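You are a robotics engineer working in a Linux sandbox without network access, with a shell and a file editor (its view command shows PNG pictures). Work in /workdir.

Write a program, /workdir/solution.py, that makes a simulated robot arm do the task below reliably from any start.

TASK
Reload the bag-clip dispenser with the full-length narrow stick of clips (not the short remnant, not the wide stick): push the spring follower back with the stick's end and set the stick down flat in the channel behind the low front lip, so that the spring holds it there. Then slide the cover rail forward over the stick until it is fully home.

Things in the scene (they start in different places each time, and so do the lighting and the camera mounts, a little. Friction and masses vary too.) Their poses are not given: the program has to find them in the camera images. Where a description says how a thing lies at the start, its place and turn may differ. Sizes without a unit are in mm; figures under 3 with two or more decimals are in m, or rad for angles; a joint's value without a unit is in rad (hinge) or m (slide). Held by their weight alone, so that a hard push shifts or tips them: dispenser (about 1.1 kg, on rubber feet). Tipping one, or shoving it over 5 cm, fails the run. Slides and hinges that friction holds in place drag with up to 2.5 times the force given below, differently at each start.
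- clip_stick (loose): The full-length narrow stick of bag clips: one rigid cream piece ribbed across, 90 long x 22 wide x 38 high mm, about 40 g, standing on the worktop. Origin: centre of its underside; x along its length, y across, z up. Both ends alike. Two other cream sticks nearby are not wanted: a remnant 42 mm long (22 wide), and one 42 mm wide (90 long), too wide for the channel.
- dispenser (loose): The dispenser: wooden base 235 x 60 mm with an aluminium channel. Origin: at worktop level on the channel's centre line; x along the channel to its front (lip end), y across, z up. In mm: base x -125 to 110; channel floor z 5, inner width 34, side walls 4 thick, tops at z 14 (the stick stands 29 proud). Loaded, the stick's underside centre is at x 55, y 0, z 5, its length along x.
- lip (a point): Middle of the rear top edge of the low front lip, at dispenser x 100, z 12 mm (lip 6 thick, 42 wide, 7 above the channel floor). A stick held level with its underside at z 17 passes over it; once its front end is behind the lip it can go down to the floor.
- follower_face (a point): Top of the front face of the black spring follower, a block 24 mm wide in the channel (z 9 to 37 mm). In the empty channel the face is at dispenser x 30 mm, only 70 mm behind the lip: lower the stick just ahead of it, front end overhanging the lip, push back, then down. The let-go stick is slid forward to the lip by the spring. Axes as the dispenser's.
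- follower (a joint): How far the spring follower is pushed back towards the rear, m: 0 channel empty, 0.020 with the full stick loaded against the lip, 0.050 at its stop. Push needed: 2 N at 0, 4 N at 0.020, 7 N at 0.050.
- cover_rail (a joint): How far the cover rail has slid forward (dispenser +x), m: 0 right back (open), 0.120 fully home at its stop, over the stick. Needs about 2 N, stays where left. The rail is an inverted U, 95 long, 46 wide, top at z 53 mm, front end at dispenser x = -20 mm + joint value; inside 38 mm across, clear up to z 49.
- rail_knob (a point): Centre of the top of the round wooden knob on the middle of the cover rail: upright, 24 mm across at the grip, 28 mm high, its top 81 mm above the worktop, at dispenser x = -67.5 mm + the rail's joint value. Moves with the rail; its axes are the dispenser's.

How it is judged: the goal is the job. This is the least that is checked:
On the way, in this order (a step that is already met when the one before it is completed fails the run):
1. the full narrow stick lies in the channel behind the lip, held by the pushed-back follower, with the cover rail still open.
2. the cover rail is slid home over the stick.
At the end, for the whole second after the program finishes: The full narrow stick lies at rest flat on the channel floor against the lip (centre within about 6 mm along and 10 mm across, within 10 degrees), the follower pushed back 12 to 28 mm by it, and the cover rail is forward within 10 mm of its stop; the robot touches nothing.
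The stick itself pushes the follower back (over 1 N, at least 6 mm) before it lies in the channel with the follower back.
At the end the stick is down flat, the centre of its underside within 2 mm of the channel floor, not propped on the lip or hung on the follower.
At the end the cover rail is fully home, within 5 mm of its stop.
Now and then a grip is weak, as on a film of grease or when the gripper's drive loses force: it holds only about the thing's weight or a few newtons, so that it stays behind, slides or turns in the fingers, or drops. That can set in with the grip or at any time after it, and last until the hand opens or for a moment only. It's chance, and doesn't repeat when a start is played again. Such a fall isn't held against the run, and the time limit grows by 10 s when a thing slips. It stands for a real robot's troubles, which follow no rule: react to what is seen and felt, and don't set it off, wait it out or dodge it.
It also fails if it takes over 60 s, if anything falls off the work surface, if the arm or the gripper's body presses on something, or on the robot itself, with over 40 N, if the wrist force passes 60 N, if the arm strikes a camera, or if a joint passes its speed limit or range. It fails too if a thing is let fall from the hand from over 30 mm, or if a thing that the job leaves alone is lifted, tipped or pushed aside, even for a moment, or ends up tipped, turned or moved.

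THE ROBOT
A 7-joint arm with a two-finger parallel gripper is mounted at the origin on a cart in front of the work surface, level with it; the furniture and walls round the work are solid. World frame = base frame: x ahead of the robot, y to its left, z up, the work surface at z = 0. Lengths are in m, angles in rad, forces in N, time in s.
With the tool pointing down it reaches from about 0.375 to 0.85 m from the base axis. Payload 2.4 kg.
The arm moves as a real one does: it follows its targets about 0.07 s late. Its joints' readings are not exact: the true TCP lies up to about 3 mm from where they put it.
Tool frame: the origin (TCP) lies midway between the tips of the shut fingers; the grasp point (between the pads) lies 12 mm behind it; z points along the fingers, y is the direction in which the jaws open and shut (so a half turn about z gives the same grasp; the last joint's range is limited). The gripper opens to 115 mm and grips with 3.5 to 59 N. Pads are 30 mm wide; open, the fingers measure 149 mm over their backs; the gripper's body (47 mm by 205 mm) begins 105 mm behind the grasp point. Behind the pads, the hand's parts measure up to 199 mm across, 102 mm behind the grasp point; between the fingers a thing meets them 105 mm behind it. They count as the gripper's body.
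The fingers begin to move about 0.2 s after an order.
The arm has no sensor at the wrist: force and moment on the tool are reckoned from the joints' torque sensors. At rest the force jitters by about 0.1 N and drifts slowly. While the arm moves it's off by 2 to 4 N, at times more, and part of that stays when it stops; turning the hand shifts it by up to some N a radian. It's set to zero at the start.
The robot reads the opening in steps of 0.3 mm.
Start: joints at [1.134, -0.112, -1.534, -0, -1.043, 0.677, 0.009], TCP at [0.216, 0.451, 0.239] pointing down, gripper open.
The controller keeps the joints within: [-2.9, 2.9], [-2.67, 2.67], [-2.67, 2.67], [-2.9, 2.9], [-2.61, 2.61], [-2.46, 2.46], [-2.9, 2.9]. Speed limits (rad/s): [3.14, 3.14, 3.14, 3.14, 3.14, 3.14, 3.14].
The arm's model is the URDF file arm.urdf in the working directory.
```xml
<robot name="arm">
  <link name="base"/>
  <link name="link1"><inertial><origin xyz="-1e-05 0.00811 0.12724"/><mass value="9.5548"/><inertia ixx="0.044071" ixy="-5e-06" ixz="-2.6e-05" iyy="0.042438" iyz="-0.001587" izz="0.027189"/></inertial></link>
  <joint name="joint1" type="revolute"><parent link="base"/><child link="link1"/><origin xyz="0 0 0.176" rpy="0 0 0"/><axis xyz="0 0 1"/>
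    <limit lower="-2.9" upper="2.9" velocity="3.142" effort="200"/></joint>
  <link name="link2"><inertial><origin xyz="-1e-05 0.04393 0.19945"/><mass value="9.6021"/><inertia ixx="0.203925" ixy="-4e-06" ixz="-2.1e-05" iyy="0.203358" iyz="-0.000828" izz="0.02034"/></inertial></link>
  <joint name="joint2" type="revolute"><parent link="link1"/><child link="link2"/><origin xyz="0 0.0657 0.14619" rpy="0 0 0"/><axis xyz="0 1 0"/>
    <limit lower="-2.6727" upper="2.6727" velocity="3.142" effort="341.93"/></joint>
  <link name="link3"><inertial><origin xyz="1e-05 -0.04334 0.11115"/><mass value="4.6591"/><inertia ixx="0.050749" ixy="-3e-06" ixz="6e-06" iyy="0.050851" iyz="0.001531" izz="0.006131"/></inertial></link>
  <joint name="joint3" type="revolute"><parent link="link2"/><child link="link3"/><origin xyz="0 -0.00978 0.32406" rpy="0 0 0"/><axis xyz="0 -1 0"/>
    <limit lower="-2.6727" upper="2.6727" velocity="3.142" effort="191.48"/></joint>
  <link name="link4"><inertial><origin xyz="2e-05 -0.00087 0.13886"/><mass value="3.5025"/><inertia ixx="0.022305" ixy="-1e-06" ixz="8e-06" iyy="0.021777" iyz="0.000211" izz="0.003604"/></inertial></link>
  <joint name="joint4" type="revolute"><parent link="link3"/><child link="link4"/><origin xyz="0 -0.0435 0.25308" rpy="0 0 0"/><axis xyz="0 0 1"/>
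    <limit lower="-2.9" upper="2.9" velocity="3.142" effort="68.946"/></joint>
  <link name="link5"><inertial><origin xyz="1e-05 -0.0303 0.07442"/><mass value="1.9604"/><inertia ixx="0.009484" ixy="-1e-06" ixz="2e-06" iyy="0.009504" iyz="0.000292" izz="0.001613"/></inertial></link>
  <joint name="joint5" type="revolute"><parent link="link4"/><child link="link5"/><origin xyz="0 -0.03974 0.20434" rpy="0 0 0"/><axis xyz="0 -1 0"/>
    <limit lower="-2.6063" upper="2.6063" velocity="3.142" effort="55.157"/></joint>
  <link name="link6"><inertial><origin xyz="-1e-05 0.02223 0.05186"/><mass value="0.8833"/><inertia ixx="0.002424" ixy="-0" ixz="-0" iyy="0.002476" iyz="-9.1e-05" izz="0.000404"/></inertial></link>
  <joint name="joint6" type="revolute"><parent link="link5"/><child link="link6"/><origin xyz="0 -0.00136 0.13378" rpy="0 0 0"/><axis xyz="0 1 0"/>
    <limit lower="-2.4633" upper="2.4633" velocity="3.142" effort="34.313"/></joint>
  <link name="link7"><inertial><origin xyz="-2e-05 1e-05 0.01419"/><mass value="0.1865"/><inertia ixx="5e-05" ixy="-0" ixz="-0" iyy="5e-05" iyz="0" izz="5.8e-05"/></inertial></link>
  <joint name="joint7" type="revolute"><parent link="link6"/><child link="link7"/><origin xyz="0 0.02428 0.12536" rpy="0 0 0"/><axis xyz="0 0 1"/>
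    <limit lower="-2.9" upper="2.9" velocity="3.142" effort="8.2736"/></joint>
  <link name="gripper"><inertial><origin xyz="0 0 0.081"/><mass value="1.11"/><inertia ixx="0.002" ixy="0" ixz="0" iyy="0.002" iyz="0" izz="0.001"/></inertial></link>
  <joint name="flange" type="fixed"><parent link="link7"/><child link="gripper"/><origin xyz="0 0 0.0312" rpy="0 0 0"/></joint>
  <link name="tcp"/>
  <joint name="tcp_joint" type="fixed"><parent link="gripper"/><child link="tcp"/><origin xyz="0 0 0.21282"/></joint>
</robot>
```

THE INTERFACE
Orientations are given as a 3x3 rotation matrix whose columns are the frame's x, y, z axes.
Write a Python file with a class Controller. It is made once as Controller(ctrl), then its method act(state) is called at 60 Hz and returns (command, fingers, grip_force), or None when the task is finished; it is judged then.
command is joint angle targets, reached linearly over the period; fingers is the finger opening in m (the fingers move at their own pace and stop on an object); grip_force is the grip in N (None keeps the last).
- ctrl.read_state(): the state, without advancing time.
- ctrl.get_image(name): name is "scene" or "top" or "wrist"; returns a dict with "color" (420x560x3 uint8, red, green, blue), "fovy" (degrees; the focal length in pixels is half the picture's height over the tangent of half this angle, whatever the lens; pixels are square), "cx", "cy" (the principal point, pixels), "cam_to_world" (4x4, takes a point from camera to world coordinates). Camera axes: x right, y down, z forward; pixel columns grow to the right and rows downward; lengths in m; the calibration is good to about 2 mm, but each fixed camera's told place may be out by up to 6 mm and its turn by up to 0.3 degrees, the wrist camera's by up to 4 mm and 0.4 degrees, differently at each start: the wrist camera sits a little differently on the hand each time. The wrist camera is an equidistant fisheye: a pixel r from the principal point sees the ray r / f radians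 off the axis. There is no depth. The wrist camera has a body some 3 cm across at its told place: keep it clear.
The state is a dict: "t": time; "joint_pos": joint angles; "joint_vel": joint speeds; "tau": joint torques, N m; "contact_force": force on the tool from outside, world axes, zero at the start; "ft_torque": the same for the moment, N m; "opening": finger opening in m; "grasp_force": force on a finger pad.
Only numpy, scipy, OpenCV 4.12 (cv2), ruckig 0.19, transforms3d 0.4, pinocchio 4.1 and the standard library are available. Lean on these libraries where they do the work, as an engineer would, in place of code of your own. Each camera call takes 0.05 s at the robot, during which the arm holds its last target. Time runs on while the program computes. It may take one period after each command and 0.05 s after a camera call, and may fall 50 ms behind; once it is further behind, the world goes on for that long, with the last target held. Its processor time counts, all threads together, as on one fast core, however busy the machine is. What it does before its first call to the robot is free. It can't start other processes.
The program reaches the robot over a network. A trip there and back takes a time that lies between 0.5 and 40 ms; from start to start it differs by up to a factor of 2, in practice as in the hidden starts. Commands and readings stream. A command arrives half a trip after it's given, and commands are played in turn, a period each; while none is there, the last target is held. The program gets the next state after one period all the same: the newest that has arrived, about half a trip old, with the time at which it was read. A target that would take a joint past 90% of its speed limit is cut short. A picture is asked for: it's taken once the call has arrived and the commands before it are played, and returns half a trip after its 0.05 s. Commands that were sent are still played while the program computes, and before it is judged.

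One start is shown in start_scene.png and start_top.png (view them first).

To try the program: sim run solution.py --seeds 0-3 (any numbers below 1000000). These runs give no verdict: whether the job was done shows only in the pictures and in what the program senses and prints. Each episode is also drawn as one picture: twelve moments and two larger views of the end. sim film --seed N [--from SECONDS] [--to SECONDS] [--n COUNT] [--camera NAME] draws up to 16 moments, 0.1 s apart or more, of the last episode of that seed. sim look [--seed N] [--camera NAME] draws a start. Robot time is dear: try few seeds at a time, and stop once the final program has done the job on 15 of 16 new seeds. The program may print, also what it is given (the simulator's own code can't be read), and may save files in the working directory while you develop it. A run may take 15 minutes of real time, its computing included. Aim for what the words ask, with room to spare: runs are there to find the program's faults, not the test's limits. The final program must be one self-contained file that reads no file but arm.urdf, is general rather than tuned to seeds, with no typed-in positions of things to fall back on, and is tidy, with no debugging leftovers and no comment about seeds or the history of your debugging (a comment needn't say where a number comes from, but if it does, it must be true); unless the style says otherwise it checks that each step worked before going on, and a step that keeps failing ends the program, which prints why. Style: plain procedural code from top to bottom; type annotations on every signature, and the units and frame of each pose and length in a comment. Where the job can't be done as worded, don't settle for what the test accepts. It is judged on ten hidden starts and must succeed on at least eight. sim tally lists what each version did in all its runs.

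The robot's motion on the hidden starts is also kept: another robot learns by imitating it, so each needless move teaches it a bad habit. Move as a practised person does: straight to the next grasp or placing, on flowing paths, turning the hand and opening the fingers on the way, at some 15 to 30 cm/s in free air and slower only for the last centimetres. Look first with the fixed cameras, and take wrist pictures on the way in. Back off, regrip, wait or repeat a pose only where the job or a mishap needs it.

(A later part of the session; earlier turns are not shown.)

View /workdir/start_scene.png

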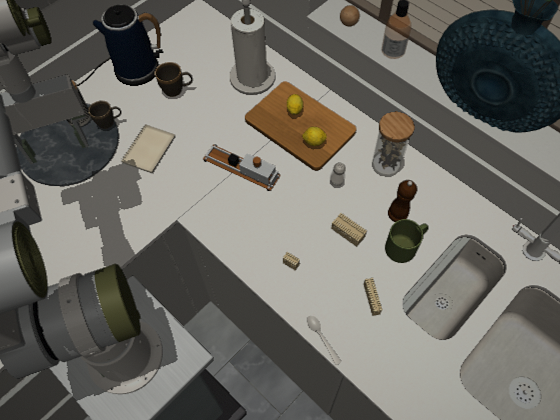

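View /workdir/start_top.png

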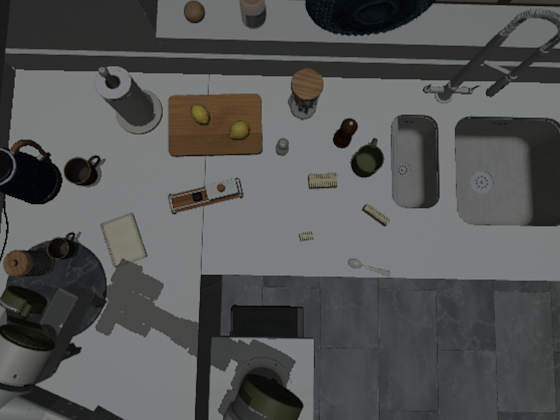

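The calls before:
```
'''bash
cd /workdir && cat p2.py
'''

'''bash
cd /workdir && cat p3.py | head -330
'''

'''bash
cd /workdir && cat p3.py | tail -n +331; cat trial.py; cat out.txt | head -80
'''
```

```text


# ---------------------------------------------------------------- the arm

PERIOD = 1 / 60
HAND_TO_TOOL = np.diag([-1.0, 1.0, -1.0, 1.0])
TURN_RADII = np.array([0.15, 0.3])  # m of travel that 1 rad of heading and of pitch count as in a stroke's timing
FAST, NEAR, CAREFUL, GENTLE = 0.28, 0.16, 0.07, 0.03  # m/s
UP = np.array([0.0, 0.0, 1.0, 0.0, 0.0])  # direction of a change of place
GRIP_FORCE = 40.0
TOUCH_FORCE = 7.0  # above the force reading's error in motion
BUMP_FORCE = 30.0


class Mishap(Exception):
    """A step did not work; it may be tried again."""


@dataclass
class Stroke:
    """A straight move of the hand. Strokes that overlap in time add up to a flowing path."""
    step: Array  # change of place (m, world; rad)
    length: float  # m
    profile: ruckig.Trajectory  # distance (m) against time
    time: float = 0.0


@dataclass
class Robot:
    ctrl: Any
    model: pin.Model
    data: pin.Data
    state: dict[str, Any] = field(default_factory=dict)
    joints: Array = field(default_factory=lambda: np.zeros(7))  # last targets, rad
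    posture: Array = field(default_factory=lambda: np.zeros(7))  # joints that the spare freedom leans to, rad
    goal: Array = field(default_factory=lambda: np.zeros(5))  # place at which the strokes will end
    strokes: list[Stroke] = field(default_factory=list)
    fingers: float = 0.0  # ordered opening, m
    holding: float = 0.0  # width of the thing that should be between the fingers, m
    gripped_at: Array = field(default_factory=lambda: np.zeros(5))  # place of the last grip
    camera_fix: Array = field(default_factory=lambda: np.eye(4))  # true wrist camera frame to the told one
    camera_mount: Array = field(default_factory=lambda: np.eye(4))  # true wrist camera frame to the hand's


Steps = Generator[Command, None, Any]


def hand_pose(robot: Robot, joints: Array) -> Array:
    """The hand's pose at the given joint angles (rad)."""
    pin.framesForwardKinematics(robot.model, robot.data, joints)
    return robot.data.oMf[robot.model.getFrameId("tcp")].homogeneous @ HAND_TO_TOOL


def place_of(pose: Array) -> Array:
    """The place (m, world; rad) for a hand pose, with the heading that keeps the last joint nearest zero."""
    bearing = np.arctan2(pose[1, 3], pose[0, 3])
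    heading = bearing + (heading_of(pose) - bearing + np.pi) % (2 * np.pi) - np.pi
    return np.r_[pose[:3, 3], heading, pitch_of(pose)]


def measured_place(robot: Robot) -> Array:
    """The hand's place (m, world; rad) by the joints' readings."""
    return place_of(hand_pose(robot, robot.state["joint_pos"]))


def solve_joints(robot: Robot, place: Array) -> Array:
    """Joint angles (rad) next to the last targets that put the hand at a place (m, world; rad)."""
    target, joints = make_pose(place[:3], *place[3:]), robot.joints
    lean = 0.01 * min(len(robot.strokes), 1) * (robot.posture - joints) * [0, 1, 1, 1, 1, 1, 0]
    for bias in (lean, 0 * lean, 0 * lean):
        pose = hand_pose(robot, joints)
        error = np.r_[target[:3, 3] - pose[:3, 3], pin.log3(target[:3, :3] @ pose[:3, :3].T)]
        jacobian = pin.computeFrameJacobian(robot.model, robot.data, joints, robot.model.getFrameId("tcp"),
                                            pin.LOCAL_WORLD_ALIGNED)
        joints = joints + bias + jacobian.T @ np.linalg.solve(jacobian @ jacobian.T + 1e-4 * np.eye(6),
                                                              error - jacobian @ bias)
    return np.clip(joints, robot.model.lowerPositionLimit + 0.03, robot.model.upperPositionLimit - 0.03)


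def start_stroke(robot: Robot, goal: Array, speed: float) -> None:
    """Add a stroke, at up to a speed (m/s), from where the present ones end to a place (m, world; rad)."""
    step = goal - robot.goal
    length = max(np.linalg.norm(step[:3]), np.abs(TURN_RADII * step[3:]).max(), 1e-6)
    request = ruckig.InputParameter(1)
    request.current_position, request.target_position = [0.0], [length]
    request.max_velocity, request.max_acceleration, request.max_jerk = [speed], [0.8], [min(4.0, 0.3 + 20 * speed)]
    profile = ruckig.Trajectory(1)
    ruckig.Ruckig(1).calculate(request, profile)
    robot.strokes.append(Stroke(step, length, profile))
    robot.goal = goal.copy()


def ordered_place(robot: Robot) -> Array:
    """The place (m, world; rad) that the strokes have reached."""
    return robot.goal - sum(s.step * (1 - s.profile.at_time(s.time)[0][0] / s.length) for s in robot.strokes)


def time_left(robot: Robot) -> float:
    """Time until all strokes have ended."""
    return max((stroke.profile.duration - stroke.time for stroke in robot.strokes), default=0.0)


def play(robot: Robot, pace: float = 1.0) -> Steps:
    """Play the strokes for one period, at a share of their speed."""
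    for stroke in robot.strokes:
        stroke.time += pace * PERIOD
    robot.strokes = [stroke for stroke in robot.strokes if stroke.time < stroke.profile.duration]
    joints = solve_joints(robot, ordered_place(robot))
    if np.any(np.abs(joints - robot.joints) > 0.8 * robot.model.velocityLimit * PERIOD):
        robot.goal, robot.strokes = place_of(hand_pose(robot, robot.joints)), []
        raise Mishap("the place is out of the arm's reach")
    robot.joints = joints
    yield joints, robot.fingers, GRIP_FORCE


def brake(robot: Robot) -> Steps:
    """Slow to a stop along the present path."""
    for pace in np.linspace(1, 0, 14)[1:-1] if robot.strokes else ():
        yield from play(robot, pace)
    robot.goal, robot.strokes = ordered_place(robot), []


def ease_off(robot: Robot) -> None:
    """End the strokes and take back the targets' lead over the hand, so that it stops pressing."""
    robot.goal, robot.strokes = ordered_place(robot), []
    start_stroke(robot, np.r_[measured_place(robot)[:3], robot.goal[3:]], FAST)


def recoil(robot: Robot, reason: str) -> Steps:
    """Back away from what the hand has run into, and report it as a mishap."""
    force = robot.state["contact_force"]
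    ease_off(robot)
    start_stroke(robot, robot.goal + np.r_[0.005 * force / np.linalg.norm(force), 0, 0], FAST)
    for _ in range(round((time_left(robot) + 0.1) / PERIOD)):
        yield from play(robot)
    raise Mishap(reason)


def tick(robot: Robot) -> Steps:
    """Play the strokes for one period; a thing lost from the fingers or a hard push is a mishap."""
    yield from play(robot)
    if robot.state["opening"] < robot.holding - 0.005:
        robot.holding = 0.0
        raise Mishap("the fingers lost their hold")
    if np.linalg.norm(robot.state["contact_force"]) > BUMP_FORCE:
        yield from recoil(robot, "the hand has run into something")


def follow(robot: Robot, early: float = 0.0) -> Steps:
    """Play the strokes until they are within some time of their end."""
    while time_left(robot) > early:
        yield from tick(robot)


def move(robot: Robot, goal: Array, speed: float, early: float = 0.0) -> Steps:
    """Move to a place (m, world; rad); go on some time early, so that the next stroke blends in."""
    start_stroke(robot, goal, speed)
    yield from follow(robot, early)


def wait(robot: Robot, duration: float, done: Callable[[], bool] = lambda: False) -> Steps:
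    """Let time pass, at most until a condition is met."""
    for _ in range(round(duration / PERIOD)):
        if done():
            return
        yield from tick(robot)


def lower_to_contact(robot: Robot, height: float, speed: float) -> Steps:
    """Lower the hand until it is held up, at most a little beyond a TCP height (m, world); gives whether it was."""
    free = robot.state["contact_force"][2]

    def held_up() -> bool:
        return robot.state["contact_force"][2] > free + TOUCH_FORCE

    start_stroke(robot, np.r_[robot.goal[:2], height - 0.001, robot.goal[3:]], speed)
    yield from wait(robot, time_left(robot) - 0.1, held_up)
    start_stroke(robot, robot.goal - 0.003 * UP, 0.012)
    yield from wait(robot, time_left(robot) + 0.15, held_up)
    ease_off(robot)
    start_stroke(robot, robot.goal + 0.001 * UP, FAST)
    return held_up()


def release(robot: Robot, opening: float) -> Steps:
    """Open the fingers to a width (m) and wait until they are clear of the thing."""
    clear = min(robot.state["opening"] + 0.008, opening - 0.002)
    robot.holding, robot.fingers = 0.0, opening
    yield from wait(robot, 1.5, lambda: robot.state["opening"] > clear)


def descend(robot: Robot, goal: Array, speed: float) -> Steps:
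    """Go down to a gripping place (m, world; rad) until nearly there; meeting something on the way is a mishap."""
    free = robot.state["contact_force"][2]
    start_stroke(robot, goal, speed)
    while time_left(robot) > 0.2:
        yield from tick(robot)
        if robot.state["contact_force"][2] > free + 1.5 * TOUCH_FORCE:
            yield from recoil(robot, "the fingers came down on something")


def feels_weak(robot: Robot) -> bool:
    """Whether the pads press with much less than the ordered force."""
    return robot.state["grasp_force"] < 0.4 * GRIP_FORCE


def grip(robot: Robot, width: float) -> Steps:
    """Close the fingers on a thing of the given width (m) as the hand comes to rest; again if they feel weak."""
    for _ in range(3):
        robot.fingers = 0.0
        yield from wait(robot, 1.2, lambda: robot.state["grasp_force"] > 0.5 and robot.state["opening"] < width + 0.004)
        yield from wait(robot, 0.15, lambda: robot.state["grasp_force"] > 0.8 * GRIP_FORCE)
        yield from follow(robot)
        if abs(robot.state["opening"] - width) > 0.004:
            raise Mishap(f"the fingers closed to {robot.state['opening'] * 1000:.0f} mm, not {width * 1000:.0f} mm")
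        if not feels_weak(robot):
            robot.holding, robot.gripped_at = width, robot.goal.copy()
            return
        yield from release(robot, width + 0.02)
    raise Mishap("the grip stays weak")


def lift(robot: Robot, height: float, early: float) -> Steps:
    """Raise the gripped thing by a height (m), going on some time early; a grip that gives way is a mishap."""
    start_stroke(robot, robot.goal + height * UP, FAST)
    yield from wait(robot, time_left(robot) - early, lambda: feels_weak(robot))
    if feels_weak(robot):
        raise Mishap("the grip has gone weak")


def wrist_view(robot: Robot) -> View:
    """Take a wrist picture; its camera pose is corrected by what is known of the camera's error."""
    view = make_view(robot.ctrl.get_image("wrist"), fisheye=True)
    view.pose = view.pose @ robot.camera_fix
    return view


def hand_in(robot: Robot, view: View) -> Array:
    """The hand's pose when a wrist view was taken."""
    return view.pose @ np.linalg.inv(robot.camera_mount)
```

```text


# ---------------------------------------------------------------- what is known of the scene

@dataclass
class Scene:
    dispenser: Array  # pose
    stick: Array  # pose when last seen outside the hand
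    clear_spot: Array  # the stick's pose at the start
    other_sticks: list[tuple[Array, Array]]  # pose and size (m)
    clutter: Array  # points (n, 3; m, world) on top of other things about the worktop
    sighted: bool = False  # whether the wrist camera has measured the dispenser
    held: Array = field(default_factory=lambda: np.eye(4))  # stick frame to hand frame
    knob_x: float = KNOB_OPEN_X  # m, dispenser frame


def survey(robot: Robot) -> Scene:
    """Find the dispenser and the sticks with the fixed cameras."""
    views = [make_view(robot.ctrl.get_image(name), fisheye=False) for name in ("top", "scene")]
    dispenser = agreed_pose([open_dispensers(view) for view in views], 0.5)
    patches = [cream_patches(view) for view in views]
    stick, *others = (agreed_pose([standing_sticks(view, seen, size) for view, seen in zip(views, patches)], 0.68)
                      for size in (STICK, *OTHER_STICKS))
    if dispenser is None or stick is None:
        raise Mishap("the fixed cameras do not show both the open dispenser and the full narrow stick")
    others = [(pose, size) for pose, size in zip(others, OTHER_STICKS)
              if pose is not None and np.linalg.norm((pose - stick)[:2, 3]) > 0.04]
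    spine = transform(dispenser, np.linspace([-0.1, 0, 0], [0.09, 0, 0], 8))
    known = np.vstack([spine, stick[:3, 3], *(pose[:3, 3] for pose, _ in others)])
    return Scene(dispenser, stick, stick, others, coloured_things(views[0], known))


def track_dispenser(scene: Scene, view: View, rearmost: float, shifts: Array) -> None:
    """Update the dispenser's pose from its part ahead of x = rearmost; it may have slid by the shifts (m)."""
    pose, found = scene.dispenser, 0.0
    for sideways in (0.0, -0.005, 0.005, -0.01, 0.01):  # m
        if found < 0.5:
            fit = fit_shifted(view, dispenser_model(rearmost), scene.dispenser @ make_pose([0, sideways, 0]),
                              np.array([0.004, 0.003, 0.0005, 1e-5, 1e-5, 0.02]), shifts)
            pose, found = max((pose, found), fit, key=lambda option: option[1])
    if found < 0.3:
        raise Mishap("the wrist camera does not show the dispenser where it should be")
    scene.dispenser = pose


def sight_dispenser(scene: Scene, view: View) -> None:
    """Update the dispenser's pose, which may be 2 cm out, from a wrist view of its front half."""
    _, pose = best_pattern_match(view, grid_round(scene.dispenser, 0.024, 13, np.radians([-2, 2])), 0.0)
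    _, scene.dispenser = best_pattern_match(view, grid_round(pose, 0.006, 7, np.radians([-1.5, 0, 1.5])), 0.0)
    track_dispenser(scene, view, 0.03, np.array([-0.008, 0.0, 0.008]))
    scene.sighted = True


def track_knob(scene: Scene, view: View) -> None:
    """Update where the knob is along the dispenser, from a wrist view."""
    knob, found = fit_shifted(view, knob_model, scene.dispenser @ make_pose([scene.knob_x, 0, 0]),
                              np.array([0.01, 0.002, 1e-5, 1e-5, 1e-5, 1e-5]),
                              np.arange(KNOB_OPEN_X - 0.01, KNOB_HOME_X + 0.004, 0.005) - scene.knob_x)
    if found < 0.5:
        scene.knob_x = KNOB_OPEN_X  # from there the camera sees its whole travel
        raise Mishap("the wrist camera does not show the knob")
    scene.knob_x = (np.linalg.inv(scene.dispenser) @ knob)[0, 3]


def stick_between_fingers(view: View, hand: Array, guess: Array) -> Array:
    """The stick's pose in the hand's frame, from a wrist view and a guess.

    One view cannot tell pitch from height: the pitch is kept, and a change in it shows as one in height.
    """
    stick, found = fit_shifted(view, stick_model(STICK), hand @ guess, np.array([0.01, 0.004, 0.005, 1e-5, 1e-5, 0.01]),
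                               np.array([0.0, -0.01, 0.01, 0.02]), (10, 4, 2))
    if found < 0.55:
        raise Mishap("the stick is not between the fingers as it should be")
    return np.linalg.inv(hand) @ stick


def on_worktop(stick: Array) -> bool:
    """Whether a stick pose is one that has been set squarely on the worktop."""
    axis = np.argmax(np.abs(stick[2, :3]))
    return bool(abs(stick[2, 3] - STICK[axis] / 2) < 2e-4 and abs(stick[2, axis]) > 0.99999)


def in_channel(scene: Scene, stick: Array) -> bool:
    """Whether a stick pose is down in the channel, behind the lip or propped on it."""
    local = np.linalg.inv(scene.dispenser) @ stick  # in the dispenser frame
    x, y, z = local[:3, 3]
    aligned = abs(local[0, 0]) > 0.97 and abs(local[2, 2]) > 0.9
    return bool(scene.sighted and aligned and LOADED_X - 0.008 < x < LIP_X and abs(y) < 0.01 and z < 0.038)


def at_lip(scene: Scene, stick: Array) -> bool:
    """Whether a stick pose is in the channel with its front end against the lip."""
    x = transform(np.linalg.inv(scene.dispenser), stick[:3, 3])[0]  # m, dispenser frame
    return in_channel(scene, stick) and abs(x - LOADED_X) < 0.005


def clearance(scene: Scene, place: Array, opening: float) -> float:
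    """Gap (m) between the things on the worktop and the hand at a place (m, world; rad), with an opening (m)."""
    fingers = [(x, side * (opening / 2 + share * thickness), z)
               for x, side, share, (z, thickness) in product(np.linspace(-0.015, 0.015, 4), (-1, 1), (0, 0.5, 1),
                                                             ((0, 0.017), (0.02, 0.019), (0.04, 0.023), (0.07, 0.032)))]
    body = list(product((-0.024, 0.024), np.linspace(-0.1, 0.1, 11), (0.114,)))
    camera = list(product((0.057, 0.087), (0.0, 0.028), (0.178, 0.208)))
    hand = transform(make_pose(place[:3], *place[3:]), np.array(fingers + body + camera))  # m, world
    # Pose, and low and high corner (m, own frame): base, channel, rail with follower, knob, other sticks.
    boxes = [(scene.dispenser, [-0.125, -0.030, 0], [0.110, 0.030, FLOOR_Z]),
             (scene.dispenser, [-0.125, -0.021, 0], [0.106, 0.021, 0.014]),
             (scene.dispenser, [-0.125, -0.023, 0], [FOLLOWER_X, 0.023, RAIL_TOP_Z]),
             (scene.dispenser, [KNOB_OPEN_X - 0.02, -0.012, 0], [KNOB_OPEN_X + 0.02, 0.012, KNOB_TOP_Z])]
    boxes += [(pose, -size / 2, size / 2) for pose, size in scene.other_sticks]
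    gaps = []
    for pose, low, high in boxes:
        points = transform(np.linalg.inv(pose), hand)
        beyond = np.maximum(low - points, points - high)
        gaps.append(np.linalg.norm(np.maximum(beyond, 0), axis=1) + np.minimum(beyond.max(axis=1), 0))
    return float(min(np.min(gaps), KDTree(scene.clutter).query(hand)[0].min() - 0.003))


# ---------------------------------------------------------------- loading the stick

OPENING = 0.052  # m between the fingers on the way to the stick and to the knob
GRIP_OFFSET = np.array([-0.011, 0.0, -0.001])  # TCP; m, stick frame; to the rear, so that the camera sees both ends
HOVER = 0.085  # m of the TCP above its gripping height
# Of the stick's underside centre; m, dispenser frame.
CARRY_Z = 0.100  # clear of the knob
ENTRY_X, ENTRY_Z = FOLLOWER_X + 0.007 + STICK[0] / 2, 0.029  # just ahead of the follower, below its top
PUSHED_X, PUSHED_Z = LOADED_X - 0.004, LIP_TOP_Z + 0.005  # just behind the lip, above it


def easier_way_round(robot: Robot, pose: Array, next_heading: float) -> Array:
    """A hand pose or its half turn: the one within the last joint's range that needs less turning (rad)."""
    def effort(option: Array) -> float:
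        x, y, _, heading, _ = place_of(option)
        beyond_range = abs(heading - np.arctan2(y, x)) > 2.6
        return abs(heading - robot.goal[3]) + abs(next_heading - heading) + 10 * beyond_range

    return min(pose, pose @ make_pose(np.zeros(3), np.pi), key=effort)


def over_channel(scene: Scene, x: float, z: float, frame: Array) -> Array:
    """The place that puts a frame, given in the hand's, level at x, z on the channel's centre line (m)."""
    pose = scene.dispenser @ make_pose([x, 0, 0])
    pose[2, 3] = z
    return place_of(pose @ np.linalg.inv(frame))


def stick_place(scene: Scene, x: float, z: float) -> Array:
    """The place that puts the held stick's underside centre at x, z (m, dispenser frame)."""
    return over_channel(scene, x, z + STICK[2] / 2, scene.held)


def grip_place(robot: Robot, scene: Scene) -> Array:
    """The place (m, world; rad) for gripping the upright stick to load it."""
    return place_of(easier_way_round(robot, scene.stick, place_of(scene.dispenser)[3]) @ make_pose(GRIP_OFFSET))


def go_down_to_stick(robot: Robot, scene: Scene, place: Array) -> Steps:
    """Go down to a gripping place (m, world; rad), slower where it is tight; note where the fingers are stopped."""
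    roomy = clearance(scene, place, robot.fingers) > 0.014 or in_channel(scene, scene.stick)
    try:
        yield from descend(robot, place, NEAR if roomy else CAREFUL)
    except Mishap:
        tips = [(0, side * (robot.fingers / 2 + 0.008), 0) for side in (-1, 1)]  # m, hand frame
        scene.clutter = np.vstack([scene.clutter, transform(make_pose(place[:3], *place[3:]), tips)])
        raise


def pick_stick(robot: Robot, scene: Scene) -> Steps:
    """Grip the upright stick across its sides, and use it to correct the wrist camera's told place."""
    rough = grip_place(robot, scene)
    robot.fingers = OPENING
    yield from move(robot, rough + HOVER * UP, FAST, early=0.2)
    stick = make_pose(scene.stick[:3, 3], *rough[3:])
    view = wrist_view(robot)
    stick, _ = fit_pose([view], stick_model(STICK), stick, np.array([0.02, 0.02, 0.003, 1e-5, 1e-5, 0.2]),
                        (20, 10, 4, 2))
    if likeness(view, stick, STICK) < 0.76:
        raise Mishap("the wrist camera does not show the stick where it should be")
    if scene.stick is scene.clear_spot:  # the fixed cameras are out by about as much for the other things
        shift = make_pose((stick - scene.stick)[:3, 3] * [1, 1, 0])
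        scene.dispenser, scene.clutter = shift @ scene.dispenser, transform(shift, scene.clutter)
        scene.other_sticks = [(shift @ pose, size) for pose, size in scene.other_sticks]
    scene.stick = stick = make_pose(np.r_[stick[:2, 3], scene.stick[2, 3]], heading_of(stick), pitch_of(stick))
    target = place_of(stick @ make_pose(GRIP_OFFSET))
    start_stroke(robot, target + HOVER * UP, CAREFUL)
    yield from go_down_to_stick(robot, scene, target)
    yield from grip(robot, STICK[1])

    view, hand = wrist_view(robot), hand_pose(robot, robot.state["joint_pos"])
    expected = np.linalg.inv(hand) @ stick
    seen = stick_between_fingers(view, hand, expected)
    error = np.array([0.0, seen[1, 3], seen[2, 3] - expected[2, 3]])  # m, hand frame
    robot.camera_mount = make_pose(-error) @ np.linalg.inv(hand) @ view.pose
    robot.camera_fix = robot.camera_fix @ np.linalg.inv(view.pose) @ hand @ robot.camera_mount
    scene.held = make_pose(seen[:3, 3] - error)


def has_slipped(robot: Robot, scene: Scene, view: View) -> bool:
    """Whether the stick has slid along in the fingers; a small slip is allowed for, any other is a mishap."""
    seen = stick_between_fingers(view, hand_in(robot, view), scene.held)
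    along, _, up = (seen - scene.held)[:3, 3]  # m, hand frame
    if abs(seen[0, 3] + GRIP_OFFSET[0]) > 0.012 or abs(up) > 0.004:
        raise Mishap("the stick has slipped in the fingers")
    scene.held[0, 3] += along
    return bool(abs(along) > 0.002)


def carry_stick(robot: Robot, scene: Scene) -> Steps:
    """Bring the stick to just ahead of the follower, its front end overhanging the lip."""
    if in_channel(scene, scene.stick) and scene.stick[:3, 0] @ scene.dispenser[:3, 0] > 0:
        yield from move(robot, stick_place(scene, ENTRY_X, ENTRY_Z), CAREFUL, early=0.1)
        return
    yield from lift(robot, CARRY_Z + STICK[2] / 2 - scene.stick[2, 3], early=0.4)
    yield from move(robot, stick_place(scene, ENTRY_X - 0.04, CARRY_Z), FAST, early=0.2)
    view = wrist_view(robot)
    sight_dispenser(scene, view)
    has_slipped(robot, scene, view)
    start_stroke(robot, stick_place(scene, ENTRY_X, CARRY_Z), FAST)
    yield from move(robot, stick_place(scene, ENTRY_X, ENTRY_Z), NEAR, early=0.25)


def push_follower(robot: Robot, scene: Scene) -> Steps:
    """Push the follower back with the stick until the stick's front end is seen to be behind the lip.

    The push is slow and slants downwards: the dispenser slides under little more than the spring's force.
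    """
    slips, first_seen = 0, scene.dispenser
    for _ in range(4):
        yield from move(robot, stick_place(scene, PUSHED_X, PUSHED_Z), GENTLE)
        view = wrist_view(robot)
        track_dispenser(scene, view, 0.065, np.array([-0.018, -0.012, -0.006, 0.0]))
        slips += has_slipped(robot, scene, view)
        if slips > 1:
            raise Mishap("the stick keeps slipping in the fingers")
        x = (np.linalg.inv(scene.dispenser) @ hand_in(robot, view) @ scene.held)[0, 3]  # m, dispenser frame
        if x < PUSHED_X + 0.003:
            return
        if np.linalg.norm((scene.dispenser - first_seen)[:2, 3]) > 0.02:
            break
    raise Mishap("the follower does not go back far enough")


def seat_stick(robot: Robot, scene: Scene) -> Steps:
    """Set the stick down, let go, and see that the spring holds it at the lip; gives whether it is surely flat."""
    start_stroke(robot, stick_place(scene, PUSHED_X, PUSHED_Z), GENTLE)
    floor = stick_place(scene, PUSHED_X, FLOOR_Z)[2]  # TCP; m, world
    touched = yield from lower_to_contact(robot, floor, GENTLE)
    on_floor = touched and abs(measured_place(robot)[2] - floor) < 0.002
    yield from release(robot, OPENING)
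    view = wrist_view(robot)
    track_dispenser(scene, view, 0.065, np.array([0.0]))
    scene.stick = hand_in(robot, view) @ stick_between_fingers(view, hand_in(robot, view), scene.held)
    if not at_lip(scene, scene.stick):
        raise Mishap("the stick does not lie against the lip")
    return on_floor and scene.stick[2, 3] < FLOOR_Z + STICK[2] / 2 + 0.005


def press_stick(robot: Robot, scene: Scene) -> Steps:
    """Press a stick that may hang on the follower down flat with the shut fingertips."""
    top = over_channel(scene, LOADED_X - 0.012, FLOOR_Z + STICK[2], np.eye(4))
    if robot.goal[2] < top[2] + 0.02:
        yield from move(robot, np.r_[robot.goal[:2], top[2] + 0.025, robot.goal[3:]], FAST, early=0.1)
    robot.fingers = 0.0
    yield from move(robot, top + 0.018 * UP, FAST)
    yield from wait(robot, 1.2, lambda: robot.state["opening"] < 0.004)
    touched = yield from lower_to_contact(robot, top[2], GENTLE)
    if not touched or measured_place(robot)[2] > top[2] + 0.0045:
        raise Mishap("the stick's top is not where it should be")
    yield from move(robot, top + 0.022 * UP, NEAR, early=0.15)
    yield from release(robot, OPENING)


# ---------------------------------------------------------------- recovering a stick that got away

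LOOKOUT_Z = 0.15  # TCP when looking for the stick; m, world
SPOTTED = 0.75  # least likeness that counts as the stick
LEANING_TIP_Z = 0.015  # TCP when the hand leans by 45 degrees; m, world


def let_go(robot: Robot, scene: Scene) -> Steps:
    """Stop, and open the fingers; a stick still in them is first set down in the channel or where it came from."""
    holding, robot.holding = robot.holding, 0.0
    yield from brake(robot)
    if holding and robot.state["opening"] > holding - 0.005:
        on_lip = stick_place(scene, (ENTRY_X + PUSHED_X) / 2, LIP_TOP_Z)
        if scene.sighted and np.linalg.norm((robot.goal - on_lip)[:3]) < 0.04:
            yield from lower_to_contact(robot, on_lip[2] - 0.002, GENTLE)
        else:
            yield from move(robot, np.r_[robot.gripped_at[:2], robot.goal[2], robot.gripped_at[3:]], FAST, early=0.1)
            yield from lower_to_contact(robot, robot.gripped_at[2], CAREFUL)
    yield from release(robot, np.clip(robot.state["opening"] + 0.02, OPENING, 0.114))


def settled(scene: Scene, stick: Array) -> Array:
    """A measured stick pose, set squarely on what it lies on if that is the worktop or the channel."""
    x, y, _ = transform(np.linalg.inv(scene.dispenser), stick[:3, 3])  # m, dispenser frame
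    if in_channel(scene, stick):
        slope = 0.0 if at_lip(scene, stick) else (LIP_TOP_Z - FLOOR_Z) / (LIP_X - x + STICK[0] / 2)
        height = FLOOR_Z + (STICK[2] + slope * STICK[0]) / 2
        heading = np.arctan2(*(stick[1::-1, 0] * (stick[:3, 0] @ scene.dispenser[:3, 0])))
        return make_pose(np.r_[stick[:2, 3], height], heading, -slope)
    axis = np.argmax(np.abs(stick[2, :3]))
    on_dispenser = -0.13 < x < 0.115 and abs(y) < 0.035
    if on_dispenser or abs(stick[2, axis]) < 0.99 or stick[2, 3] > STICK[axis] / 2 + 0.008:
        return stick
    turn, _ = Rotation.align_vectors([0, 0, np.sign(stick[2, axis])], stick[:3, axis])
    flat = make_pose(np.r_[stick[:2, 3], STICK[axis] / 2])
    flat[:3, :3] = turn.as_matrix() @ stick[:3, :3]
    return flat


def spot_stick(robot: Robot, scene: Scene) -> tuple[View, float, Array]:
    """A wrist view; and the stick's likeness and rough pose from the first camera that shows it."""
    view, avoid = wrist_view(robot), [pose for pose, _ in scene.other_sticks]
    score, stick = fallen_stick([view], avoid)
    for name in ("scene", "top"):
        if score < SPOTTED:
            score, stick = fallen_stick([make_view(robot.ctrl.get_image(name), fisheye=False)], avoid)
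    return view, score, stick


def find_stick(robot: Robot, scene: Scene) -> Steps:
    """Find the stick; unless it lies as expected, measure its pose in two wrist views taken side by side."""
    heading = robot.goal[3]
    forward, side, _ = make_pose(np.zeros(3), heading)[:3, :3].T
    below = on_worktop(scene.stick) and np.linalg.norm(robot.goal[:2] - scene.stick[:2, 3]) < 0.04
    if below:
        yield from move(robot, np.r_[robot.goal[:2], STICK[2] / 2 + HOVER, heading, 0], FAST)
    else:
        yield from move(robot, np.r_[robot.goal[:2], LOOKOUT_Z, heading, 0], FAST, early=0.45)
```

```text
        yield from move(robot, robot.goal - np.r_[0.045 * forward, 0, 0], FAST)
    first, score, stick = spot_stick(robot, scene)
    if below:
        same, _ = fit_pose([first], stick_model(STICK), scene.stick, level_doubt(scene.stick), (14, 8, 4, 2))
        if likeness(first, same, STICK) > max(0.8, score - 0.03) and np.abs(same - scene.stick)[:2, 3].max() < 0.012:
            scene.stick = same
            return
    if score < SPOTTED:
        yield from move(robot, np.r_[hand_pose(robot, robot.posture)[:3, 3], heading, 0], FAST)
        first, score, stick = spot_stick(robot, scene)
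    if score < SPOTTED:
        raise Mishap("no camera shows the stick")
    aside = np.r_[side * np.copysign(0.05, (stick[:3, 3] - robot.goal[:3]) @ side), 0, 0]
    viewpoint = np.r_[(stick[:3, 3] - 0.045 * forward)[:2], max(0.125, stick[2, 3] + 0.08), heading, 0]
    if likeness(first, stick, STICK) < 0.85:
        yield from move(robot, viewpoint - aside, FAST)
        first = wrist_view(robot)
    yield from move(robot, viewpoint + aside, FAST)
    views = [first, wrist_view(robot)]
    score, stick = fallen_stick(views, [pose for pose, _ in scene.other_sticks])
    if score < 0.7:
        raise Mishap("the wrist camera cannot make out how the stick lies")
    stick = settled(scene, stick)
    if sum(top_side_vote(view, stick) for view in views) < 0:
        stick = stick @ make_pose(np.zeros(3), roll=np.pi)
    scene.stick = stick


def roomy_spot(scene: Scene) -> Array:
    """A spot (m, world) on the worktop between the things, with room and reach to turn the stick over."""
    sticks = np.array([pose[:3, 3] for pose, _ in scene.other_sticks]).reshape(-1, 3)
    corners = np.vstack([scene.clear_spot[:3, 3], scene.dispenser[:3, 3], sticks])
    shares = np.array(list(product(range(5), repeat=len(corners)))[1:], float)
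    spots = shares / shares.sum(axis=1, keepdims=True) @ corners * [1, 1, 0]
    x, y, _ = transform(np.linalg.inv(scene.dispenser), spots).T
    gaps = [np.hypot(np.maximum(np.abs(x) - 0.12, 0), y) - 0.03]
    gaps += [np.linalg.norm((spots - centre)[:, :2], axis=1) - 0.04 for centre in sticks]
    out_of_reach = np.maximum(np.abs(np.linalg.norm(spots, axis=1) - 0.53) - 0.06, 0)
    distance = np.linalg.norm(spots - scene.stick[:3, 3], axis=1)
    return spots[np.argmax(np.minimum(np.min(gaps, axis=0), 0.1) - out_of_reach - 0.05 * distance)]


def extent(stick: Array, direction: Array) -> float:
    """The stick's size (m) along whichever of its axes lies nearest a world direction."""
    return float(STICK[np.argmax(np.abs(direction @ stick[:3, :3]))])


def handle_stick(robot: Robot, scene: Scene, pick: Array, put: Array, margin: float, height: float) -> Steps:
    """Grip the stick at one place (m, world; rad), lift it by a height (m) and set it down at another.

    margin: how much wider (m) than the stick the fingers are on the way to it.
    """
    hand = make_pose(pick[:3], *pick[3:])
    width = extent(scene.stick, hand[:3, 1])
    robot.fingers = width + margin
    yield from move(robot, pick + (HOVER + 0.01) * UP, FAST, early=0.15)
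    yield from go_down_to_stick(robot, scene, pick)
    yield from grip(robot, width)
    yield from lift(robot, height, early=0.25)
    yield from move(robot, put + height * UP, FAST, early=0.25)
    yield from move(robot, put + 0.012 * UP, NEAR, early=0.1)
    yield from lower_to_contact(robot, put[2], GENTLE)
    yield from release(robot, width + 0.024)
    scene.stick = settled(scene, make_pose(put[:3], *put[3:]) @ np.linalg.inv(hand) @ scene.stick)
    yield from move(robot, robot.goal + 0.06 * UP, FAST, early=0.3)


def shift_stick(robot: Robot, scene: Scene) -> Steps:
    """Move the stick to a roomy spot, pointing away from the robot, by the grip with most room for the fingers."""
    stick, spot = scene.stick, roomy_spot(scene)
    bearing, height = np.arctan2(spot[1], spot[0]), extent(stick, np.array([0, 0, 1])) / 2  # rad, m
    lying = abs(stick[2, 0]) < UPRIGHT
    axis = stick[:3, 0 if lying else 1]
    heading = np.arctan2(axis[1], axis[0])
    # Turn of the hand from that axis (rad) and shift along it (m).
    grips = [(0, 0), (np.pi / 2, 0)] + [(0, shift) for shift in (-0.015, 0.015, -0.03, 0.03) if lying]
    options = []
    for (turn, shift), margin in product(grips, (0.024, 0.014)):
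        hand = easier_way_round(robot, make_pose(stick[:3, 3] + shift * axis - [0, 0, 0.002], heading + turn), bearing)
        room = clearance(scene, place_of(hand), extent(stick, hand[:3, 1]) + margin)
        options.append((min(room, 0.012) + 0.2 * margin - 0.05 * abs(shift) - 0.001 * turn, turn, hand, margin))
    _, turn, hand, margin = max(options, key=lambda option: option[0])
    pick = place_of(hand)
    put_heading = bearing + np.copysign(turn, pick[3] - bearing)
    offset = (pick[:3] - stick[:3, 3]) @ hand[:3, 0]  # m of the TCP ahead of the stick's centre
    put = np.r_[transform(make_pose(spot, put_heading), [offset, 0, height - 0.002]), put_heading, 0]
    yield from handle_stick(robot, scene, pick, put, margin, CARRY_Z - 0.01)


def right_stick(robot: Robot, scene: Scene) -> Steps:
    """Give a fallen stick a quarter turn: the hand grips it leaning one way and sets it down leaning the other.

    Where there is no room or reach for that, the stick is moved instead.
    """
    axes, centre = scene.stick[:3, :3], scene.stick[:3, 3]  # world frame
    rising = axes[:, 2] if abs(axes[2, 2]) < UPRIGHT else axes[:, 1]  # the side that will come to be on top
    rising = rising * [1, 1, 0] / np.linalg.norm(rising[:2])
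    height, next_height = extent(scene.stick, np.array([0, 0, 1])) / 2, extent(scene.stick, rising) / 2  # m
    radius = np.linalg.norm(centre[:2])
    outwards = rising[:2] @ centre[:2] / radius
    opening = extent(scene.stick, np.cross(rising, [0, 0, 1])) + 0.024
    tips = np.r_[centre[:2] + rising[:2] * (LEANING_TIP_Z - next_height), LEANING_TIP_Z]
    options = []
    for lean in (np.pi / 4, -np.pi / 4):  # the hand either way round
        pick = place_of(make_pose(tips, np.arctan2(rising[1] * lean, rising[0] * lean), lean))
        put = np.r_[centre[:2] + rising[:2] * (height - LEANING_TIP_Z), LEANING_TIP_Z, pick[3], -lean]
        if lean * outwards > -0.3:  # within the last joint's range
            options.append((min(clearance(scene, place, opening) for place in (pick, put)), pick, put))
    room, pick, put = max(options, key=lambda option: min(option[0], 0.02) - 0.002 * abs(option[1][3] - robot.goal[3]))
    reachable = abs(radius - 0.54) < (0.11 if abs(outwards) < 0.6 else 0.05)
    nowhere_better = np.linalg.norm((centre - roomy_spot(scene))[:2]) < 0.03 and abs(outwards) < 0.6 and room > 0
    if on_worktop(scene.stick) and (reachable and room > 0.008 or nowhere_better):
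        yield from handle_stick(robot, scene, pick, put, 0.024, 0.035)
    else:
        yield from shift_stick(robot, scene)


# ---------------------------------------------------------------- closing the rail

KNOB_GRIP_Z = 0.062  # TCP; m, dispenser frame
RAIL_PRESS = 9.0  # N down on the knob, so that the rail slides and not the dispenser
RAIL_PUSH = 12.0  # N along the rail that mean it has met its stop or is blocked
GIVE = 0.0008  # m/s by which the hand yields to each N across the rail


def slide_knob(robot: Robot, scene: Scene, unloaded: Array) -> Steps:
    """Move the gripped knob home, bearing down on it and yielding sideways.

    unloaded: the force reading (N, world) before the knob was gripped.
    """
    forward, side, up = scene.dispenser[:3, :3].T
    ahead, start, start_x = np.r_[forward, 0, 0], measured_place(robot)[:3], scene.knob_x
    start_stroke(robot, robot.goal - 0.001 * UP, CAREFUL)
    start_stroke(robot, robot.goal + ahead * max(KNOB_HOME_X - start_x - 0.009, 0), 0.12)
    creeping, x = False, start_x  # the hand's; m, dispenser frame
    while x < KNOB_HOME_X - 0.0005 and time_left(robot) > 0:
        force = robot.state["contact_force"] - unloaded
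        if -force @ forward > RAIL_PUSH:
            break
        if not creeping and time_left(robot) < 0.3:
            start_stroke(robot, robot.goal + ahead * 0.022, 0.025)
            creeping = True
        robot.goal[:3] += PERIOD * GIVE * (side * (force @ side) + up * (force @ up - RAIL_PRESS))
        robot.goal[2] = max(robot.goal[2], RAIL_TOP_Z + 0.004)
        yield from tick(robot)
        x = start_x + (measured_place(robot)[:3] - start) @ forward
        scene.knob_x = max(start_x, x - 0.03)  # where to look if the fingers slip off it
    scene.knob_x = x
    ease_off(robot)


def close_rail(robot: Robot, scene: Scene) -> Steps:
    """Grip the knob, slide the rail to its stop, let go, and see that it is home."""
    if robot.goal[2] < RAIL_TOP_Z:
        yield from move(robot, robot.goal + (KNOB_GRIP_Z + 0.005 - robot.goal[2]) * UP, FAST, early=0.35)
    yield from move(robot, over_channel(scene, scene.knob_x, KNOB_GRIP_Z, np.eye(4)), FAST, early=0.1)
    view = wrist_view(robot)
    track_dispenser(scene, view, min(scene.knob_x + 0.06, LIP_X + 0.002), np.array([0.0, 0.006]))
    track_knob(scene, view)
    yield from move(robot, over_channel(scene, scene.knob_x, KNOB_GRIP_Z, np.eye(4)), NEAR, early=0.35)
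    unloaded = np.array(robot.state["contact_force"])
    yield from grip(robot, KNOB_WIDTH)
    yield from slide_knob(robot, scene, unloaded)
    yield from release(robot, OPENING)
    view = wrist_view(robot)
    track_dispenser(scene, view, LIP_X + 0.002, np.arange(0.0, 0.031, 0.006))
    track_knob(scene, view)
    if scene.knob_x < KNOB_HOME_X - 0.0025:
        raise Mishap(f"the rail is {(KNOB_HOME_X - scene.knob_x) * 1000:.0f} mm short of home")


# ---------------------------------------------------------------- the job

def load_stick(robot: Robot, scene: Scene, again: bool) -> Steps:
    """Load the stick; when trying again, first find it, and stand it up where there is room to grip it."""
    if again:
        yield from find_stick(robot, scene)
    for _ in range(5):
        if scene.stick[2, 2] < UPRIGHT:
            yield from right_stick(robot, scene)
        elif not in_channel(scene, scene.stick) and clearance(scene, grip_place(robot, scene), OPENING) < 0.004:
            yield from shift_stick(robot, scene)
        else:
            break
        yield from find_stick(robot, scene)
    else:
        raise Mishap("the stick cannot be stood up with room to grip it")
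    flat = False
    if not at_lip(scene, scene.stick):
        yield from pick_stick(robot, scene)
        yield from carry_stick(robot, scene)
        yield from push_follower(robot, scene)
        flat = yield from seat_stick(robot, scene)
    if not flat:
        yield from press_stick(robot, scene)


def keep_trying(name: str, step: Callable[[bool], Steps], recover: Callable[[], Steps]) -> Steps:
    """Run a step, told whether it is a repeat, until it works; recover after each mishap."""
    for attempt in range(7):
        try:
            if attempt:
                yield from recover()
            return (yield from step(attempt > 0))
        except Mishap as mishap:
            print(f"{name}, try {attempt + 1}: {mishap}")
    yield from recover()
    raise Mishap(f"{name} keeps failing")


def let_go_of_knob(robot: Robot) -> Steps:
    """Stop, and open the fingers."""
    yield from brake(robot)
    yield from release(robot, OPENING)
    yield from wait(robot, 0.6, lambda: robot.state["opening"] > OPENING - 0.01)


def job(robot: Robot) -> Steps:
    """The whole task, one command per period."""
    robot.joints = robot.posture = np.array(robot.state["joint_pos"])
    robot.goal, robot.fingers = measured_place(robot), robot.state["opening"]
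    try:
        scene = survey(robot)
        yield from keep_trying("loading the stick", lambda again: load_stick(robot, scene, again),
                               lambda: let_go(robot, scene))
        yield from keep_trying("closing the rail", lambda _: close_rail(robot, scene), lambda: let_go_of_knob(robot))
        yield from move(robot, robot.goal + 0.04 * UP, FAST)
        print("Done: the stick is loaded and the rail is home.")
    except Mishap as mishap:
        print(f"Stopped: {mishap}.")


class Controller:
    def __init__(self, ctrl: Any) -> None:
        cv2.setNumThreads(1)
        model = pin.buildModelFromUrdf("arm.urdf")
        self.robot = Robot(ctrl, model, model.createData())
        self.steps = job(self.robot)

    def act(self, state: dict[str, Any]) -> Command | None:
        self.robot.state = state
        return next(self.steps, None)
import sys,os,time,pickle,zlib,json,numpy as np,cv2
sys.path.insert(0,'/workdir')
import solution as S
np.set_printoptions(precision=4,suppress=True,linewidth=200)
class Tap:
    def __init__(s,c): s.c=c;s.pics=[];s.t=0
    def read_state(s): return s.c.read_state()
    def get_image(s,n):
        p=s.c.get_image(n);s.pics.append((s.t,n,p));return p
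class Controller(S.Controller):
    def __init__(s,c):
        s.tap=Tap(c);super().__init__(s.tap);s.log=[];s.notes=[];s.phase='';s.t0=0;s.scene=None;s.last=None
        def wrap(n,f):
            o=getattr(S,n)
            def w(*a,**k):
                r=o(*a,**k);f(r,*a);return r
            setattr(S,n,w)
        sm=S.stick_model(S.STICK)
        wrap('survey',lambda r,*a:(setattr(s,'scene',r),print('survey',r.dispenser[:2,3],round(np.degrees(S.heading_of(r.dispenser))),r.stick[:2,3],len(r.other_sticks))))
        def fs(r,v,m,g,d,sh,re=None):
            D=np.linalg.inv(s.scene.dispenser)@r[0]
            if re: s.note('held',v,m,*r,np.linalg.inv(g)@r[0],D)
            else: s.note('knob' if m is S.knob_model else 'dispenser',v,m,*r,D)
        wrap('fit_shifted',fs)
        wrap('fallen_stick',lambda r,vs,*a:(s.note(f'fallen{len(vs)}',vs[-1],sm,r[1],r[0]),print('    up',r[1][2,:3])) if r[0]>0 else print('fallen none'))
        od=S.go_down_to_stick
        def gd(r,sc,p):
            print(f'    clearance {S.clearance(sc,p,r.fingers)*1000:.0f} place {p} open {r.fingers:.3f}');return od(r,sc,p)
        S.go_down_to_stick=gd
        wrap('top_side_vote',lambda r,*a:print(f'    vote {r:.3f}'))
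        wrap('likeness',lambda r,v,p,z:s.note('stick',v,sm,p,r) if s.phase=='pick_stick' else None)
        for n in 'pick_stick carry_stick push_follower seat_stick press_stick let_go find_stick handle_stick close_rail slide_knob'.split():
            def mk(n,o):
                def g(*a):
                    s.phase=n;s.t0=s.tap.t;return (yield from o(*a))
                return g
            setattr(S,n,mk(n,getattr(S,n)))
        o=S.lower_to_contact
        def low(r,h,v,**k):
            t=yield from o(r,h,v,**k);print(f'{s.tap.t:.2f} contact {t} {(S.measured_place(r)[2]-h)*1000:.1f}');return t
        S.lower_to_contact=low
    def note(s,name,view,model,pose,found,rel=None,rel2=None):
        p=pose if rel is None else rel
        x='' if rel2 is None or s.phase not in('push_follower','seat_stick') else f' | in disp {np.round(rel2[:3,3]*1000,1)} zw {pose[2,3]*1000:.1f}'
        print(f"{s.tap.t:.2f} {name} {np.round(p[:3,3]*1000,1)} h {np.degrees(S.heading_of(p)):.1f} p {np.degrees(S.pitch_of(p)):.1f} f {found:.2f}{x}")
        s.notes.append((len(s.tap.pics)-1,name,S.project(view,S.transform(pose,model(view,pose)[0])),pose,view.pose))
    def fault(s,st,o): return o
    def act(s,st):
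        s.tap.t=st['t'];o=super().act(st)
        weak=s.robot.holding and st['grasp_force']<20
        if weak and not s.last: print(f"{st['t']:.2f} WEAK {s.phase}")
        s.last=weak
        if o is None:
            fn='data/run_%04d.pkl'%(zlib.crc32(s.tap.pics[0][2]['cam_to_world'].tobytes())%10000);print(fn)
            pickle.dump((s.log,s.tap.pics,s.notes),open(fn,'wb'))
        else:
            o=s.fault(st,o);s.log.append((st,o,S.ordered_place(s.robot),S.measured_place(s.robot)))
        return o
seed 100: ran (17.02 s, 0.12 s of it while the program computed)
  peaks (forces smoothed over 0.04 s; joint_speed as a share of its limit): {'wrist_N': 17.92, 'joint_speed': 0.26}
  printed:
    survey [0.518  0.1777] 70 [ 0.6226 -0.237 ] 2
    3.52 stick [ 623.7 -236.8   15.6] h 89.3 p 0.0 f 0.96
        clearance 30 place [ 0.6236 -0.2478  0.018   1.5578  0.    ] open 0.052
    4.88 held [ 2.6  1.  -0.2] h 0.1 p -0.0 f 0.90
    7.49 dispenser [-0.9 -0.3  0.1] h 0.1 p -0.0 f 0.83
    7.49 held [-0.   0.1 -0.3] h 0.2 p -0.0 f 0.83
    9.68 dispenser [-1.2 -0.5  0.2] h 0.2 p -0.0 f 0.98
    9.68 held [ 0.1 -0.1  0.8] h 0.1 p -0.0 f 0.90 | in disp [52.6  0.5 36.6] zw 36.8
    10.50 contact True 0.2
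    10.83 dispenser [ 0.2 -0.2  0.3] h 0.1 p -0.0 f 0.91
    10.83 held [ 7.7 -0.5  4.2] h 0.1 p -0.0 f 0.82 | in disp [55.4  0.4 26. ] zw 26.5
    12.11 dispenser [-0.6 -1.3  0.3] h 0.0 p -0.0 f 0.57
    12.11 knob [-66.3   0.4  -0. ] h -0.0 p 0.0 f 1.00
    14.93 dispenser [ 0.1 -0.   0. ] h -0.1 p -0.0 f 1.00
    14.93 knob [52.1  1.8 -0. ] h 0.0 p 0.0 f 0.97
    Done: the stick is loaded and the rail is home.
    data/run_2011.pkl
seed 101: ran (16.78 s, 0.07 s of it while the program computed)
  peaks (forces smoothed over 0.04 s; joint_speed as a share of its limit): {'wrist_N': 18.95, 'joint_speed': 0.25}
  printed:
    survey [0.6304 0.0557] 94 [ 0.5611 -0.3513] 2
    3.75 stick [ 560.8 -356.6   18.4] h 69.7 p -0.0 f 0.96
        clearance 55 place [ 0.557  -0.3669  0.018   1.217  -0.    ] open 0.052
    5.12 held [0.5 0.2 0.6] h 0.2 p -0.0 f 0.91
    7.72 dispenser [-0.2  1.4  0.1] h -0.6 p -0.0 f 0.90
    7.72 held [-0.   0.  -0.1] h 0.2 p -0.0 f 0.90
    9.91 dispenser [0.3 0.2 0.2] h 0.0 p -0.0 f 0.97
    9.91 held [ 0.1 -0.   0.8] h 0.3 p -0.0 f 0.91 | in disp [50.6 -0.2 36.4] zw 36.8
    10.65 contact True 0.3
    10.98 dispenser [0.1 0.1 0.3] h -0.1 p -0.0 f 0.97
    10.98 held [ 6.6 -1.2  2.5] h -0.2 p -0.0 f 0.83 | in disp [54.4 -0.  24.8] zw 25.3
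    12.24 dispenser [-0.3 -0.6  0.2] h 0.2 p -0.0 f 0.55
    12.24 knob [-55.4   0.2  -0. ] h 0.0 p 0.0 f 1.00
    14.68 dispenser [ 0. -0.  0.] h -0.1 p -0.0 f 1.00
    14.68 knob [52.1  0.8 -0. ] h 0.0 p 0.0 f 1.00
    Done: the stick is loaded and the rail is home.
    data/run_2611.pkl
seed 102: ran (16.31 s, 0.07 s of it while the program computed)
  peaks (forces smoothed over 0.04 s; joint_speed as a share of its limit): {'wrist_N': 20.97, 'joint_speed': 0.28}
  printed:
    survey [0.4623 0.2006] 80 [ 0.6469 -0.1141] 2
    3.11 stick [ 648.1 -116.6   15. ] h -20.2 p 0.0 f 0.96
        clearance 112 place [ 0.6377 -0.1128  0.018  -0.3529  0.    ] open 0.052
    4.46 held [-0.4  1.4 -4.3] h -0.1 p -0.0 f 0.91
    6.78 dispenser [-1.2 -1.7  0.1] h -0.2 p -0.0 f 0.84
    6.78 held [0.2 0.1 0.2] h 0.0 p -0.0 f 0.91
    8.97 dispenser [0.  0.2 0.2] h 0.1 p -0.0 f 0.99
    8.97 held [0.1 0.  1. ] h 0.1 p -0.0 f 0.91 | in disp [51.3 -0.1 36.6] zw 37.0
    9.78 contact True 0.2
    10.12 dispenser [ 0.1 -0.   0.2] h -0.0 p -0.0 f 0.99
    10.12 held [ 7.1 -0.8  4.2] h -0.1 p -0.0 f 0.87 | in disp [55.1  0.5 26.1] zw 26.6
    11.41 dispenser [ 0.5 -0.9  0.4] h 0.1 p -0.0 f 0.64
    11.41 knob [-60.8   0.4  -0. ] h 0.0 p 0.0 f 1.00
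    14.22 dispenser [ 1.3 -0.   0. ] h -0.3 p -0.0 f 1.00
    14.22 knob [52.  2. -0.] h 0.0 p 0.0 f 1.00
    Done: the stick is loaded and the rail is home.
    data/run_4612.pkl
seed 103: ran (14.93 s, 0.07 s of it while the program computed)
  peaks (forces smoothed over 0.04 s; joint_speed as a share of its limit): {'wrist_N': 18.77, 'joint_speed': 0.52}
  printed:
    survey [0.5923 0.0776] 106 [ 0.4727 -0.0323] 2
    2.54 stick [472.5 -35.4  17.1] h -3.5 p 0.0 f 0.94
        clearance 98 place [ 0.4615 -0.0347  0.018  -0.061   0.    ] open 0.052
    3.89 held [ 0.2 -1.  -0.9] h 0.2 p -0.0 f 0.90
    5.88 dispenser [-1.3 -0.7  0.1] h -0.5 p -0.0 f 0.90
    5.88 held [0.3 0.1 1. ] h 0.3 p -0.0 f 0.89
    8.07 dispenser [0.5 0.1 0.2] h -0.0 p -0.0 f 0.93
    8.07 held [0.  0.1 1.2] h 0.3 p -0.0 f 0.87 | in disp [50.5  0.2 36.9] zw 37.1
    8.79 contact True 0.5
    9.12 dispenser [ 0.2 -0.   0.2] h -0.0 p -0.0 f 0.95
    9.12 held [ 7.3 -0.7  3.6] h -0.0 p -0.0 f 0.85 | in disp [55.3  0.3 26.5] zw 26.9
    10.38 dispenser [-0.1 -0.9  0.2] h 0.0 p -0.0 f 0.57
    10.38 knob [-58.8   0.2  -0. ] h 0.0 p 0.0 f 0.78
    12.85 dispenser [-0.2 -0.   0. ] h -0.0 p -0.0 f 1.00
    12.85 knob [52.3  1.4 -0. ] h 0.0 p 0.0 f 1.00
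    Done: the stick is loaded and the rail is home.
    data/run_3064.pkl
```

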